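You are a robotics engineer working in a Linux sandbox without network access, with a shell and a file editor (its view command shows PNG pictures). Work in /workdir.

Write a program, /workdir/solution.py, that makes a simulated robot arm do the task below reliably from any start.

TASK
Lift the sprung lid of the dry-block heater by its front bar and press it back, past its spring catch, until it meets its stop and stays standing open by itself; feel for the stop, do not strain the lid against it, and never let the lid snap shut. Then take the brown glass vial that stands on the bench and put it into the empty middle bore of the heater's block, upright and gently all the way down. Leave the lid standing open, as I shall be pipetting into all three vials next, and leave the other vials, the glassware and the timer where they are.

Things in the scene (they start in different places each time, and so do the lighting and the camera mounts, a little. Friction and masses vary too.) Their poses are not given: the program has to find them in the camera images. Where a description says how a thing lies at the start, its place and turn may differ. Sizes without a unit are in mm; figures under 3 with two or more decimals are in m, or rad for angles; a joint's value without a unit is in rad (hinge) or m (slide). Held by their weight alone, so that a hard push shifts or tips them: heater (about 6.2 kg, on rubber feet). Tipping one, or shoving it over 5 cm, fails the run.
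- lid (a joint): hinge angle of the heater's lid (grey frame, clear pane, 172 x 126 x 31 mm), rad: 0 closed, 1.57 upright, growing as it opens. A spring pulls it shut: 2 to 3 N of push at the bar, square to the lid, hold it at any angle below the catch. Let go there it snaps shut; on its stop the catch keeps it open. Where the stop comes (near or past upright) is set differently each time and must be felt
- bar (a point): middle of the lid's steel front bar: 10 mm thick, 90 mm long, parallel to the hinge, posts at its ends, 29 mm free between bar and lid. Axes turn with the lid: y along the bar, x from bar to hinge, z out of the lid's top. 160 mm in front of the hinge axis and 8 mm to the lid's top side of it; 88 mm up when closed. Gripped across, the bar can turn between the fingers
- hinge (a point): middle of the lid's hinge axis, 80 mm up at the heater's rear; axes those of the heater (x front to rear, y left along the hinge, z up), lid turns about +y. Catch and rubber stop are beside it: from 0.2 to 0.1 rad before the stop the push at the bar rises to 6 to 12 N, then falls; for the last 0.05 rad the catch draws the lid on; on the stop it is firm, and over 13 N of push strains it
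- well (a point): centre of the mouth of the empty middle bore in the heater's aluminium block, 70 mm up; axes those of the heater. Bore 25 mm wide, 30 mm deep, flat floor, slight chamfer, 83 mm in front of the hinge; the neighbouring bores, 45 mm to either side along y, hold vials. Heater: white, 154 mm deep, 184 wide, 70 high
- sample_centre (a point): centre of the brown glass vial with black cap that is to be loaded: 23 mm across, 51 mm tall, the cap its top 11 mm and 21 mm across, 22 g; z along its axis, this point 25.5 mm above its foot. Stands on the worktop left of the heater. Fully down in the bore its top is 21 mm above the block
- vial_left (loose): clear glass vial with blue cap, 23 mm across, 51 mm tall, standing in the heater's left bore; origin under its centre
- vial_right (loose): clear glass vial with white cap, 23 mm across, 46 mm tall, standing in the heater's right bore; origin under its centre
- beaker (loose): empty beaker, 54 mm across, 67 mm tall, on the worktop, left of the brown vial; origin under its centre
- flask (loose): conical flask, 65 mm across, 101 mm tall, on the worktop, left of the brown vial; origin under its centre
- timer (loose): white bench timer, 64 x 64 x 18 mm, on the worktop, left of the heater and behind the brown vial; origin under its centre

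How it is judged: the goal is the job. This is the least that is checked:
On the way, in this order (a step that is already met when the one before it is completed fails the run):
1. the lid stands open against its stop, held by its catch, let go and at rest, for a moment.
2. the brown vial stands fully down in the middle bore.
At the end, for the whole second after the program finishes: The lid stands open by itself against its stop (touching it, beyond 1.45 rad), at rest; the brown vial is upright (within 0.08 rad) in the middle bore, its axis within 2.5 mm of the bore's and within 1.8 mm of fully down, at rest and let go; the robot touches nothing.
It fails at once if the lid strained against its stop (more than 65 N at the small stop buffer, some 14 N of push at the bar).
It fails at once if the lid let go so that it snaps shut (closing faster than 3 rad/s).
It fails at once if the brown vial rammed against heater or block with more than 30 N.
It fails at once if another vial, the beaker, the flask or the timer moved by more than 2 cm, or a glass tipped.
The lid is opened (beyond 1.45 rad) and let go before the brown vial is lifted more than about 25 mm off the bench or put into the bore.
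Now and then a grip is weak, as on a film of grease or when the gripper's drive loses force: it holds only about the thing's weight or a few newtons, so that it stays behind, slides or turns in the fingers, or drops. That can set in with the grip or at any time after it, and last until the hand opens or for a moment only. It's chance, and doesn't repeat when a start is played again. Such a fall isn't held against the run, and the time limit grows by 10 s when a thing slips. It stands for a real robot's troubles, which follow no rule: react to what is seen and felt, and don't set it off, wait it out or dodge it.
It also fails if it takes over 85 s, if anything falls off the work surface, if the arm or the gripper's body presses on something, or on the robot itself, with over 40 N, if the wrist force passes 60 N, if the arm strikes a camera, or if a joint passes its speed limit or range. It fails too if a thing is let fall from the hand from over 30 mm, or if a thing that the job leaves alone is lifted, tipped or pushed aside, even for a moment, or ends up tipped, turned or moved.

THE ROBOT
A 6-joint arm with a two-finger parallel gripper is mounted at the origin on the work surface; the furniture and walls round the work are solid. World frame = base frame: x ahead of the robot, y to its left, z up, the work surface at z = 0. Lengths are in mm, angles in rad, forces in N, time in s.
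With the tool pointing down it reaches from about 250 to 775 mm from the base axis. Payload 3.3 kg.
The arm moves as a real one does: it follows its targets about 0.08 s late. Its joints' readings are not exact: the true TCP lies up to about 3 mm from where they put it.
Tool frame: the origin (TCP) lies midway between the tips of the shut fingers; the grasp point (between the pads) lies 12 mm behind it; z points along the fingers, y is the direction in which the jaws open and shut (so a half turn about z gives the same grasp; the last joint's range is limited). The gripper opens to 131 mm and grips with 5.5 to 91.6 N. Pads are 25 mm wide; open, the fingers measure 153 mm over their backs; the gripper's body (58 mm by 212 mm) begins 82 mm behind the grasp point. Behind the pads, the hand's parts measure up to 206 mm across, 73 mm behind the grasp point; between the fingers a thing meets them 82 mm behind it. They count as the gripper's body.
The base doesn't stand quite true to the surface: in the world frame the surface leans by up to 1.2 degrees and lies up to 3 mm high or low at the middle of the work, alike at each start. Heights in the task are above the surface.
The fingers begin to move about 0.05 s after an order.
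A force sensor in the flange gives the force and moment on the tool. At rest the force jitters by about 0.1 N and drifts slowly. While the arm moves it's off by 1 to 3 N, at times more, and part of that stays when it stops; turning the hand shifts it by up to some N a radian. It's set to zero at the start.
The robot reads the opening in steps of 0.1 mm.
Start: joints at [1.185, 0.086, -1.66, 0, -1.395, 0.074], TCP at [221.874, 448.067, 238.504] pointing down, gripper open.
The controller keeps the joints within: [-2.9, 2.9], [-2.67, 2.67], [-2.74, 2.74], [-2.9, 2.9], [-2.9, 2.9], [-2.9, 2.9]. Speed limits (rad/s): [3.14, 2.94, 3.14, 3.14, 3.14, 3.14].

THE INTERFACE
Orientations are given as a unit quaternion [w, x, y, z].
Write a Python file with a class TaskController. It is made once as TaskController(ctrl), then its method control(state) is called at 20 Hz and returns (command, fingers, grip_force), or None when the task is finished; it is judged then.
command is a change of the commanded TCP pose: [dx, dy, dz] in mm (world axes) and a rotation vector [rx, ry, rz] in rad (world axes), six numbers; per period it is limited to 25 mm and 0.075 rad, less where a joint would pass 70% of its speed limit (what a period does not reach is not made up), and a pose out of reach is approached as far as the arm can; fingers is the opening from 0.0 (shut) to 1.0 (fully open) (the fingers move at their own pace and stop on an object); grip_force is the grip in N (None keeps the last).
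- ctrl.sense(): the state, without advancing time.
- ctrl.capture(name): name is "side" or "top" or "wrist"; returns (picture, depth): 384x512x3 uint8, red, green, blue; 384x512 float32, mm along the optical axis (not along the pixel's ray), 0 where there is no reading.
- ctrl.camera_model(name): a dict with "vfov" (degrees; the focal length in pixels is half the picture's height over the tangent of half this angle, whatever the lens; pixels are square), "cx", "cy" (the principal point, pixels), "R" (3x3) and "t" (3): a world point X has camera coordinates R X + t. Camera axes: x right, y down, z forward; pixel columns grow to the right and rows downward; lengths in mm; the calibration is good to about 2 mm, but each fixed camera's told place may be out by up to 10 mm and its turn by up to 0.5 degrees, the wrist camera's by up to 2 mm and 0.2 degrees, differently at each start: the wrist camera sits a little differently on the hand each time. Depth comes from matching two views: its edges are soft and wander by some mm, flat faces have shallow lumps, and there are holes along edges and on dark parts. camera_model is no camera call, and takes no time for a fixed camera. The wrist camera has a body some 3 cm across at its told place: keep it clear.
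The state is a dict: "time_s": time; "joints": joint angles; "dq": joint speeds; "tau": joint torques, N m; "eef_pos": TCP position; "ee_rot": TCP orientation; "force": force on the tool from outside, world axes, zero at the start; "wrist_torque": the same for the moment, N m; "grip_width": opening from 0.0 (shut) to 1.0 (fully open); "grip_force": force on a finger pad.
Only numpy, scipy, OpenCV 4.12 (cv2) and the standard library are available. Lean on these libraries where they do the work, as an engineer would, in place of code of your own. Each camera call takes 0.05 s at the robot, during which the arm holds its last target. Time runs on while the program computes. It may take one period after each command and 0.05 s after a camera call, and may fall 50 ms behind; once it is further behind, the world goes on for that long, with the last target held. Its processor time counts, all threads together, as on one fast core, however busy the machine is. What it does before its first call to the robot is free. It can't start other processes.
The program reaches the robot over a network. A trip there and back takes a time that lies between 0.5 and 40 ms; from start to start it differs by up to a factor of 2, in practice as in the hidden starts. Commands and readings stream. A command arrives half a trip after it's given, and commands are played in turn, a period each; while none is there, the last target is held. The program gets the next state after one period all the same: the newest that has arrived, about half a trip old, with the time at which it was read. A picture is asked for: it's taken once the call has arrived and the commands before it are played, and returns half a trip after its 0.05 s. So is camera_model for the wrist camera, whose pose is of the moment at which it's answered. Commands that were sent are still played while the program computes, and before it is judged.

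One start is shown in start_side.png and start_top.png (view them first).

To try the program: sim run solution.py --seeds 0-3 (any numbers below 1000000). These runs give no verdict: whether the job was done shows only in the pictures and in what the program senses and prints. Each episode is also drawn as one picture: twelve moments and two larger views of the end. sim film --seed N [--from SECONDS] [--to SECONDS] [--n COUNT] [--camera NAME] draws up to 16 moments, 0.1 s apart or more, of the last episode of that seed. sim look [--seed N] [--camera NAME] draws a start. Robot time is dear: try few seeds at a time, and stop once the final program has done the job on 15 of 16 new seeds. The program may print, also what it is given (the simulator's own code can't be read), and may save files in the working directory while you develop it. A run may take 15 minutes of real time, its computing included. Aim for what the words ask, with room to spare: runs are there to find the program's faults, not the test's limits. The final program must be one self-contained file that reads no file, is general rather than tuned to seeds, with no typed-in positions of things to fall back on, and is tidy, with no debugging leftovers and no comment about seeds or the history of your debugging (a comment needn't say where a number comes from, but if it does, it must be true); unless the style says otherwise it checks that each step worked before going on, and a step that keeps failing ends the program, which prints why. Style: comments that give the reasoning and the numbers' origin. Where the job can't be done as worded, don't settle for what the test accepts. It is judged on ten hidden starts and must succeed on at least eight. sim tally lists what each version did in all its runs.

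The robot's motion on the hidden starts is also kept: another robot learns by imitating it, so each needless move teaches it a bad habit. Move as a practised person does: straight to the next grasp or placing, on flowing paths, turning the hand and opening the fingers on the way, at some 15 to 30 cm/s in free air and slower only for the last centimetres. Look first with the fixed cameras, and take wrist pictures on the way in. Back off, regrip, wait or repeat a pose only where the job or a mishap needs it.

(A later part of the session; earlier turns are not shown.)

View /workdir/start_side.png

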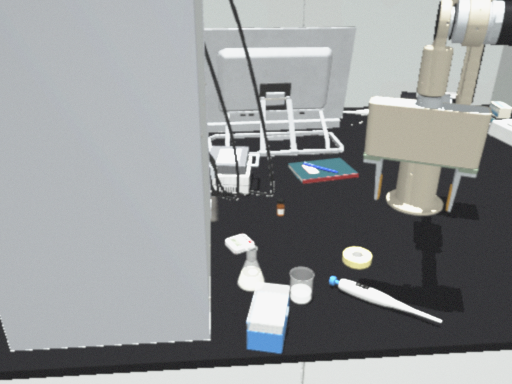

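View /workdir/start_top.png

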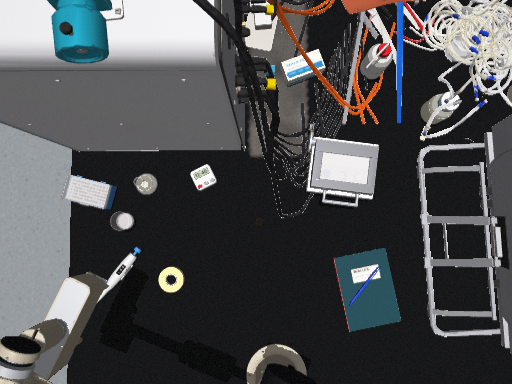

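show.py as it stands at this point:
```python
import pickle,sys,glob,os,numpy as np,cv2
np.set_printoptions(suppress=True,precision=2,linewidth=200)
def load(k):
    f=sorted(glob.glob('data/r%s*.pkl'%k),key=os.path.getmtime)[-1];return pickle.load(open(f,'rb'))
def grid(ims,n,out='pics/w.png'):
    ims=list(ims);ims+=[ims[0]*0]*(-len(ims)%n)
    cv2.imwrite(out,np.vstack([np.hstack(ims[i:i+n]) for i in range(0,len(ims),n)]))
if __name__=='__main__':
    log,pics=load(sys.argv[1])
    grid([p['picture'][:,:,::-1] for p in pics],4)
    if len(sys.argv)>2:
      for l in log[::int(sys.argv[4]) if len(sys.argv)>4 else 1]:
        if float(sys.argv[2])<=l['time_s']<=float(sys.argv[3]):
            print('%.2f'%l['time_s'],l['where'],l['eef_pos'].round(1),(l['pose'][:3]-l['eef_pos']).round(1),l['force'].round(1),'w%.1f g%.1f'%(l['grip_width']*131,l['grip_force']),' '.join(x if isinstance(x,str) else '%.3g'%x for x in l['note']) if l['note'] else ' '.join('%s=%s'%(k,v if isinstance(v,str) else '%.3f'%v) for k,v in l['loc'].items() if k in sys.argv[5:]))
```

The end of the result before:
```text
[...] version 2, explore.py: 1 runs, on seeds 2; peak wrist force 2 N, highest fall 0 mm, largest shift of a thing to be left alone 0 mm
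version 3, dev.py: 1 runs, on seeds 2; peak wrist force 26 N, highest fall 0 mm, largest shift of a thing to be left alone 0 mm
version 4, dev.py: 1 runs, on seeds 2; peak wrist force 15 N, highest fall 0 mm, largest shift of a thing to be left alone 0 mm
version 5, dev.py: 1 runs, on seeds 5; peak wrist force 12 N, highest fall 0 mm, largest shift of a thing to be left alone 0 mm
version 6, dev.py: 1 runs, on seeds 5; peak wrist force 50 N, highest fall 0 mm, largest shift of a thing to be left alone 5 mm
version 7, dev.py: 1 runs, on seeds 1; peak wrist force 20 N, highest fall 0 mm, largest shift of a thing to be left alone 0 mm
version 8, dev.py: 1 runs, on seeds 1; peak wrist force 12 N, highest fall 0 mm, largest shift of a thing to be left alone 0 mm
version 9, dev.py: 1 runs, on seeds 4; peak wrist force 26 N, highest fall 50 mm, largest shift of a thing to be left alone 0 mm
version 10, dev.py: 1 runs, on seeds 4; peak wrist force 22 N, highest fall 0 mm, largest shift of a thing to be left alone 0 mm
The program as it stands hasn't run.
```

```bash
cd /workdir && sed -n 698,748p solution.py; python3 show.py 69866 0 1000 1 depth height | grep -n seat_vial | head -90
```

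```text
            if slack > 5 or robot.width > BAR_CAGE + 6:
                raise Mishap("the bar slipped in the fingers")
            if push > 15 or self.lid_angle > 2.3:
                raise Mishap("the lid does not pass its catch")
            yield self.swing(np.interp(self.lid_angle, [0.95, 1.25], [0.9, 0.28]), give)

        # The stop is about 0.1 rad on. Friction in the catch takes up to 2 N on the way and the
        # stop rises by 0.85 N/mm, so 4 N is surely the stop; the arm's lag adds about 1.5 N.
        # The wrist tells a push from the drawn lid's pull on the other finger.
        tangent = unit(np.cross(heater.y, heater.bar(self.lid_angle) - heater.hinge))
        passed, free = self.lid_angle, robot.force
        while True:
            push = 2 * robot.pad_force
            if push < 0.3:
                free = robot.force
            if (free - robot.force) @ tangent < 0.5:
                push = 0.0
            if push > 4:
                break
            if self.lid_angle > passed + 0.25 or robot.width > BAR_CAGE + 6:
                raise Mishap("the lid's stop cannot be felt")
            yield self.swing(0.1 if push < 2 else 0.05, give)
        self.say(f"lid on its stop at {self.lid_angle:.2f} rad, after a catch of {peak:.0f} N")

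    def recover_lid(self):
        """Hand the lid back down if it still rests on a finger, and start afresh."""
        robot = self.robot
        if self.lid_angle > 0 and robot.width > 6 and robot.pad_force > 0.2:
            robot.fingers, robot.grip, self.lid_rate = BAR_CAGE, HARD_GRIP, 0.0
            while self.lid_angle > 0:
                if self.lid_angle < 0.5 and robot.fingers > 0:
                    robot.fingers, robot.grip = 0.0, 2 * BAR_GRIP
                yield self.swing(-min(0.7, 0.1 + 3 * self.lid_angle), 0.0)
            yield from robot.hold(0.2)
        yield from robot.open(28.0)
        away = shifted(robot.pose, -50 * rotation(robot.pose[3:]).apply(UP))
        self.lid_angle = 0.0
        return [away, self.bar_pose(0, 150)]

    # ---- the vial

    def load_vial(self, way):
        if way is None:                                 # it fell into the bore and is seated
            return
        yield from self.grip_vial(way)
        yield from self.carry_vial()
        yield from self.seat_vial()

        robot, heater = self.robot, self.heater
        yield from robot.open(31.0)                     # leaves 7 mm to the neighbouring caps
        above = shifted(robot.pose, 30 * UP)
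669:34.80 persist/load_vial/seat_vial/lower_vial [ 512.4 -261.9  124. ] [-0.2  2.9 -5.1] [ 0.4  3.8 -0.8] w21.4 g25.0 height=5.301 depth=-10.397
670:34.85 persist/load_vial/seat_vial/lower_vial [ 512.1 -261.8  123. ] [ 0.1  2.8 -4.8] [ 0.6  3.4 -1.3] w21.4 g25.0 height=4.601 depth=-9.396
671:34.90 persist/load_vial/seat_vial/lower_vial [ 511.7 -261.6  121.9] [ 0.5  2.6 -4.4] [-0.6  2.5 -0.8] w21.4 g25.0 height=3.901 depth=-8.278
672:34.95 persist/load_vial/seat_vial/lower_vial [ 512.  -261.2  120.9] [ 0.2  2.1 -4. ] [ 0.6  3.6 -0.7] w21.4 g25.0 height=3.201 depth=-7.245
673:35.00 persist/load_vial/seat_vial/lower_vial [ 512.3 -260.8  119.9] [-0.1  1.7 -3.7] [ 1.   3.4 -0.6] w21.4 g25.0 height=2.501 depth=-6.224
674:35.05 persist/load_vial/seat_vial/lower_vial [ 512.3 -260.6  118.9] [-0.1  1.5 -3.5] [ 0.7  3.3 -0.7] w21.4 g25.0 height=1.801 depth=-5.252
675:35.10 persist/load_vial/seat_vial/lower_vial [ 512.2 -260.3  117.9] [-0.   1.3 -3.2] [ 0.7  3.3 -0.4] w21.4 g25.0 height=1.101 depth=-4.267
676:35.15 persist/load_vial/seat_vial/lower_vial [ 512.2 -260.   117. ] [ 0.1  1.  -3. ] [ 0.   3.5 -0.5] w21.4 g25.0 height=0.401 depth=-3.374
677:35.20 persist/load_vial/seat_vial/lower_vial [ 512.1 -259.8  116.2] [ 0.1  0.8 -2.8] [ 0.1  3.1 -0.3] w21.4 g25.0 height=-0.299 depth=-2.547
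678:35.25 persist/load_vial/seat_vial/lower_vial [ 512.2 -259.6  115.4] [ 0.1  0.6 -2.8] [ 0.8  3.2 -0.5] w21.4 g25.0 height=-0.999 depth=-1.790
679:35.30 persist/load_vial/seat_vial/lower_vial [ 512.2 -259.4  114.7] [ 0.   0.4 -2.7] [ 0.6  3.1 -0.8] w21.4 g25.0 height=-1.699 depth=-1.040
680:35.35 persist/load_vial/seat_vial/lower_vial [ 512.3 -259.3  114. ] [-0.1  0.2 -2.7] [ 0.4  3.1 -1.3] w21.4 g25.0 height=-2.399 depth=-0.318
681:35.40 persist/load_vial/seat_vial/hold [ 512.6 -259.4  113.5] [-0.4  0.3 -2.3] [-1.2  3.   5.7] w21.4 g25.0 depth=0.106
682:35.45 persist/load_vial/seat_vial/hold [ 513.1 -259.6  113.5] [-0.9  0.6 -2.2] [-1.4  3.2  8.1] w21.4 g25.0 depth=0.106
683:35.50 persist/load_vial/seat_vial/hold [ 513.5 -259.8  113.4] [-1.3  0.8 -2.2] [-1.4  3.6  9.5] w21.4 g25.0 depth=0.106
684:35.55 persist/load_vial/seat_vial/feel/hold [ 513.6 -259.9  113.4] [-1.4  0.8 -2.2] [-1.7  3.3  9.4] w21.4 g25.0 depth=0.106
685:35.60 persist/load_vial/seat_vial/feel/hold [ 513.6 -259.9  113.4] [-1.4  0.8 -2.2] [-1.7  3.1  9.1] w21.4 g25.0 depth=0.106
686:35.65 persist/load_vial/seat_vial/feel/hold [ 513.6 -259.9  113.4] [-1.4  0.8 -2.2] [-1.6  3.2  9.2] w21.4 g25.0 depth=0.106
687:35.70 persist/load_vial/seat_vial/feel/hold [ 513.6 -259.9  113.4] [-1.4  0.8 -2.1] [-1.7  3.1  9.3] w21.4 g25.0 depth=0.106
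688:35.75 persist/load_vial/seat_vial/feel/hold [ 513.6 -259.9  113.4] [-1.4  0.8 -2.1] [-1.7  3.3  9.3] w21.4 g25.0 depth=0.106
689:35.80 persist/load_vial/seat_vial/move [ 513.6 -259.8  113.4] [-1.4  0.8 -1.1] [-1.7  3.4  9.1] w21.4 g25.0 depth=0.106
690:35.85 persist/load_vial/seat_vial/move [ 513.6 -259.9  113.4] [-1.4  0.8  0.7] [-1.5  3.   9.1] w21.4 g25.0 depth=0.106
691:35.90 persist/load_vial/seat_vial/move [ 513.6 -259.9  113.4] [-1.4  0.8  2.4] [-1.8  3.2  9.4] w21.4 g25.0 depth=0.106
692:35.95 persist/load_vial/seat_vial/move [ 513.6 -259.9  113.4] [-1.4  0.8  3.7] [-1.7  3.2  9.2] w21.4 g25.0 depth=0.106
693:36.00 persist/load_vial/seat_vial/move [ 513.6 -259.8  113.4] [-1.4  0.8  4.3] [-1.   2.8  9.4] w21.4 g25.0 depth=0.106
694:36.05 persist/load_vial/seat_vial/move [ 512.9 -259.6  113.4] [-0.7  0.5  4.9] [-0.7  2.9  7.8] w21.4 g25.0 depth=0.106
695:36.10 persist/load_vial/seat_vial/hold [ 512.1 -259.2  113.4] [0.2 0.2 4.8] [-0.4  3.9  4.6] w21.4 g25.0 depth=0.106
696:36.15 persist/load_vial/seat_vial/hold [ 511.5 -259.   113.6] [ 0.7 -0.1  4.7] [0.8 3.2 2.2] w21.4 g25.0 depth=0.106
697:36.20 persist/load_vial/seat_vial/hold [ 511.  -258.8  113.6] [ 1.2 -0.3  4.6] [1.2 3.5 1. ] w21.4 g25.0 depth=0.106
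698:36.25 persist/load_vial/seat_vial/hold [ 510.6 -258.5  113.9] [ 1.6 -0.5  4.4] [ 1.2  3.2 -0.7] w21.4 g25.0 depth=0.106
699:36.30 persist/load_vial/seat_vial/hold [ 510.5 -258.4  114.3] [ 1.7 -0.7  4. ] [ 0.9  3.5 -0.7] w21.4 g25.0 depth=0.106
700:36.35 persist/load_vial/seat_vial/feel/hold [ 510.7 -258.4  114.9] [ 1.5 -0.7  3.3] [ 0.7  3.7 -0.7] w21.4 g25.0 depth=0.106
701:36.40 persist/load_vial/seat_vial/feel/hold [ 511.1 -258.5  115.7] [ 1.1 -0.6  2.5] [ 0.8  3.3 -1. ] w21.4 g25.0 depth=0.106
702:36.45 persist/load_vial/seat_vial/feel/hold [ 511.5 -258.6  116.5] [ 0.7 -0.4  1.7] [ 0.6  3.5 -1. ] w21.4 g25.0 depth=0.106
703:36.50 persist/load_vial/seat_vial/feel/hold [ 511.8 -258.7  117.2] [ 0.4 -0.3  1.1] [ 0.8  3.2 -1. ] w21.4 g25.0 depth=0.106
704:36.55 persist/load_vial/seat_vial/feel/hold [ 512.  -258.8  117.6] [ 0.2 -0.3  0.6] [ 0.6  3.5 -1.1] w21.4 g25.0 depth=0.106
705:36.60 persist/load_vial/seat_vial/move [ 512.1 -258.8  117.9] [-0.3 -0.3  0.3] [ 0.4  3.5 -0.8] w21.4 g25.0 depth=0.106
706:36.65 persist/load_vial/seat_vial/move [ 512.2 -258.9  118.2] [-1.  -0.3  0.1] [ 0.7  3.4 -0.7] w21.4 g25.0 depth=0.106
707:36.70 persist/load_vial/seat_vial/move [ 512.2 -258.9  118.3] [-1.4 -0.4 -0.1] [ 0.5  3.5 -1.7] w21.4 g25.0 depth=0.106
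708:36.75 persist/load_vial/seat_vial/lower_vial [ 512.3 -258.9  118.7] [-1.5 -0.3 -1.1] [ 0.7  3.4 -1.4] w21.4 g25.0 depth=-5.027 height=3.901
709:36.80 persist/load_vial/seat_vial/lower_vial [ 512.4 -259.   119.3] [-1.7 -0.3 -2.5] [ 0.5  3.4 -0.9] w21.4 g25.0 depth=-5.651 height=3.201
710:36.85 persist/load_vial/seat_vial/lower_vial [ 512.6 -259.   119.9] [-1.8 -0.2 -3.7] [ 0.7  3.3 -1.2] w21.4 g25.0 depth=-6.229 height=2.501
711:36.90 persist/load_vial/seat_vial/lower_vial [ 512.6 -259.   120. ] [-1.8 -0.2 -4.5] [ 0.7  3.4 -1.3] w21.4 g25.0 depth=-6.321 height=1.801
712:36.95 persist/load_vial/seat_vial/lower_vial [ 512.6 -259.1  120. ] [-1.8 -0.2 -5.2] [ 0.6  3.4 -0.9] w21.4 g25.0 depth=-6.323 height=1.101
713:37.00 persist/load_vial/seat_vial/lower_vial [ 512.3 -258.9  119.7] [-1.5 -0.3 -5.6] [ 0.8  3.  -1.3] w21.4 g25.0 depth=-6.026 height=0.401
714:37.05 persist/load_vial/seat_vial/lower_vial [ 511.9 -258.8  119.1] [-1.2 -0.5 -5.8] [ 0.6  3.5 -1.3] w21.4 g25.0 depth=-5.468 height=-0.299
715:37.10 persist/load_vial/seat_vial/lower_vial [ 511.9 -258.8  118.5] [-1.2 -0.5 -5.9] [ 0.8  3.3 -1.5] w21.4 g25.0 depth=-4.910 height=-0.999
716:37.15 persist/load_vial/seat_vial/lower_vial [ 512.  -258.7  117.8] [-1.2 -0.5 -5.9] [ 0.8  3.5 -1.1] w21.4 g25.0 depth=-4.186 height=-1.699
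717:37.20 persist/load_vial/seat_vial/lower_vial [ 511.9 -258.6  116.7] [-1.1 -0.7 -5.5] [ 0.8  3.6 -1.4] w21.4 g25.0 depth=-3.098 height=-2.399
718:37.25 persist/load_vial/seat_vial/lower_vial [ 511.8 -258.5  115.5] [-1.  -0.8 -4.9] [ 0.   3.2 -0.7] w21.4 g25.0 depth=-1.820 height=-3.099
719:37.30 persist/load_vial/seat_vial/lower_vial [ 511.6 -258.4  114.1] [-0.9 -0.9 -4.3] [-0.3  3.3 -1. ] w21.4 g25.0 depth=-0.510 height=-3.799
720:37.35 persist/load_vial/seat_vial/hold [ 512.  -258.6  113.4] [-1.2 -0.7 -3.6] [-1.2  2.7  9.9] w21.4 g25.0 depth=0.241
721:37.40 persist/load_vial/seat_vial/hold [ 512.8 -258.9  113.2] [-2.  -0.4 -3.4] [-0.9  2.9 13. ] w21.4 g25.0 depth=0.241
722:37.45 persist/load_vial/seat_vial/hold [ 513.2 -259.1  113.2] [-2.4 -0.2 -3.3] [-1.5  2.6 13.9] w21.4 g25.0 depth=0.241
723:37.50 persist/load_vial/seat_vial/feel/hold [ 513.3 -259.1  113.1] [-2.5 -0.1 -3.3] [-0.9  1.9 12.3] w21.4 g25.0 depth=0.241
724:37.55 persist/load_vial/seat_vial/feel/hold [ 513.2 -259.1  113.1] [-2.5 -0.1 -3.3] [-1.   2.  12.2] w21.4 g25.0 depth=0.241
725:37.60 persist/load_vial/seat_vial/feel/hold [ 513.2 -259.1  113.1] [-2.5 -0.1 -3.3] [-1.2  2.2 12. ] w21.4 g25.0 depth=0.241
726:37.65 persist/load_vial/seat_vial/feel/hold [ 513.2 -259.1  113.1] [-2.5 -0.1 -3.3] [-1.   1.9 12.5] w21.4 g25.0 depth=0.241
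727:37.70 persist/load_vial/seat_vial/feel/hold [ 513.2 -259.1  113.1] [-2.5 -0.1 -3.3] [-1.1  2.2 12.4] w21.4 g25.0 depth=0.241
728:37.75 persist/load_vial/seat_vial/move [ 513.3 -259.1  113.1] [-2.5 -0.1 -2.3] [-1.   2.  12.3] w21.4 g25.0 depth=0.241
729:37.80 persist/load_vial/seat_vial/move [ 513.3 -259.1  113.1] [-2.5 -0.1 -0.4] [-1.1  2.2 12.4] w21.4 g25.0 depth=0.241
730:37.85 persist/load_vial/seat_vial/move [ 513.3 -259.1  113.1] [-2.5 -0.1  1.2] [-0.8  1.8 12.3] w21.4 g25.0 depth=0.241
731:37.90 persist/load_vial/seat_vial/move [ 513.2 -259.1  113.1] [-2.5 -0.1  2.5] [-1.2  2.1 12.2] w21.4 g25.0 depth=0.241
732:37.95 persist/load_vial/seat_vial/move [ 513.2 -259.1  113.1] [-2.5 -0.2  3.1] [-0.4  1.9 12.8] w21.4 g25.0 depth=0.241
733:38.00 persist/load_vial/seat_vial/move [ 512.6 -258.8  113.1] [-1.9 -0.4  3.7] [-0.4  1.8 10.7] w21.4 g25.0 depth=0.241
734:38.05 persist/load_vial/seat_vial/hold [ 511.8 -258.5  113.3] [-1.  -0.8  3.5] [0.1 2.7 8.1] w21.4 g25.0 depth=0.241
735:38.10 persist/load_vial/seat_vial/hold [ 511.2 -258.2  113.5] [-0.5 -1.   3.4] [0.4 2.5 6.3] w21.4 g25.0 depth=0.241
736:38.15 persist/load_vial/seat_vial/hold [ 510.9 -258.1  113.5] [-0.1 -1.1  3.3] [0.4 2.5 5. ] w21.4 g25.0 depth=0.241
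737:38.20 persist/load_vial/seat_vial/hold [ 510.8 -258.1  113.5] [-0.1 -1.2  3.3] [0.8 2.5 5. ] w21.4 g25.0 depth=0.241
738:38.25 persist/load_vial/seat_vial/hold [ 510.8 -258.   113.5] [-0.1 -1.2  3.3] [0.8 2.4 5. ] w21.4 g25.0 depth=0.241
739:38.30 persist/load_vial/seat_vial/feel/hold [ 510.8 -258.1  113.5] [-0.1 -1.2  3.3] [0.7 2.2 5. ] w21.4 g25.0 depth=0.241
740:38.35 persist/load_vial/seat_vial/feel/hold [ 510.8 -258.1  113.5] [-0.1 -1.2  3.3] [0.9 2.5 4.7] w21.4 g25.0 depth=0.241
741:38.40 persist/load_vial/seat_vial/feel/hold [ 510.8 -258.1  113.5] [-0.1 -1.2  3.3] [0.7 2.4 4.7] w21.4 g25.0 depth=0.241
742:38.45 persist/load_vial/seat_vial/feel/hold [ 510.8 -258.1  113.5] [-0.1 -1.2  3.3] [0.6 2.2 5. ] w21.4 g25.0 depth=0.241
743:38.50 persist/load_vial/seat_vial/feel/hold [ 510.8 -258.1  113.5] [-0.1 -1.2  3.3] [0.7 2.4 5.2] w21.4 g25.0 depth=0.241
744:38.55 persist/load_vial/seat_vial/move [ 510.8 -258.1  113.5] [-0.5 -1.   3.3] [0.9 2.4 5. ] w21.4 g25.0 depth=0.241
745:38.60 persist/load_vial/seat_vial/move [ 510.8 -258.1  113.5] [-1.1 -0.7  3.3] [0.7 2.4 4.9] w21.4 g25.0 depth=0.241
746:38.65 persist/load_vial/seat_vial/move [ 510.8 -258.1  113.5] [-1.4 -0.5  3.3] [0.9 2.  4.7] w21.4 g25.0 depth=0.241
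747:38.70 persist/load_vial/seat_vial/lower_vial [ 510.8 -258.   113.7] [-1.4 -0.5  2.4] [1.  2.5 0.8] w21.4 g25.0 depth=-0.068 height=2.501
748:38.75 persist/load_vial/seat_vial/lower_vial [ 510.4 -257.9  114.2] [-1.  -0.7  1.3] [ 0.1  3.8 -1.7] w21.4 g25.0 depth=-0.527 height=1.801
749:38.80 persist/load_vial/seat_vial/lower_vial [ 510.3 -257.8  114.8] [-0.9 -0.7 -0.1] [-0.3  3.3 -1.3] w21.4 g25.0 depth=-1.212 height=1.101
750:38.85 persist/load_vial/seat_vial/lower_vial [ 510.4 -257.9  115.3] [-1.  -0.6 -1.3] [ 0.2  3.3 -1. ] w21.4 g25.0 depth=-1.691 height=0.401
751:38.90 persist/load_vial/seat_vial/lower_vial [ 510.3 -258.1  115.4] [-0.8 -0.5 -2. ] [ 0.3  3.5 -1.3] w21.4 g25.0 depth=-1.716 height=-0.299
752:38.95 persist/load_vial/seat_vial/lower_vial [ 509.8 -258.1  115. ] [-0.4 -0.5 -2.4] [ 0.3  3.2 -1.2] w21.4 g25.0 depth=-1.381 height=-0.999
753:39.00 persist/load_vial/seat_vial/lower_vial [ 509.3 -258.   114.5] [ 0.1 -0.6 -2.6] [ 0.1  3.2 -0.9] w21.4 g25.0 depth=-0.875 height=-1.699
754:39.05 persist/load_vial/seat_vial/lower_vial [ 508.8 -257.8  114. ] [ 0.6 -0.8 -2.8] [ 0.3  3.4 -0.6] w21.4 g25.0 depth=-0.355 height=-2.399
755:39.10 persist/load_vial/seat_vial/lower_vial [ 509.  -258.   113.8] [ 0.4 -0.6 -3.2] [1.2 3.5 0.9] w21.4 g25.0 depth=-0.148 height=-3.099
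756:39.15 persist/load_vial/seat_vial/lower_vial [ 509.5 -258.2  113.7] [-0.1 -0.4 -3.9] [0.7 3.6 1. ] w21.4 g25.0 depth=-0.093 height=-3.799
757:39.20 persist/load_vial/seat_vial/lower_vial [ 509.8 -258.4  113.6] [-0.4 -0.2 -4.5] [0.2 3.9 1.9] w21.4 g25.0 depth=-0.005 height=-4.499
758:39.25 persist/load_vial/seat_vial/lower_vial [ 510.2 -258.6  113.5] [-0.7 -0.  -5.1] [-0.1  3.9  4. ] w21.4 g25.0 depth=0.135 height=-5.199
```

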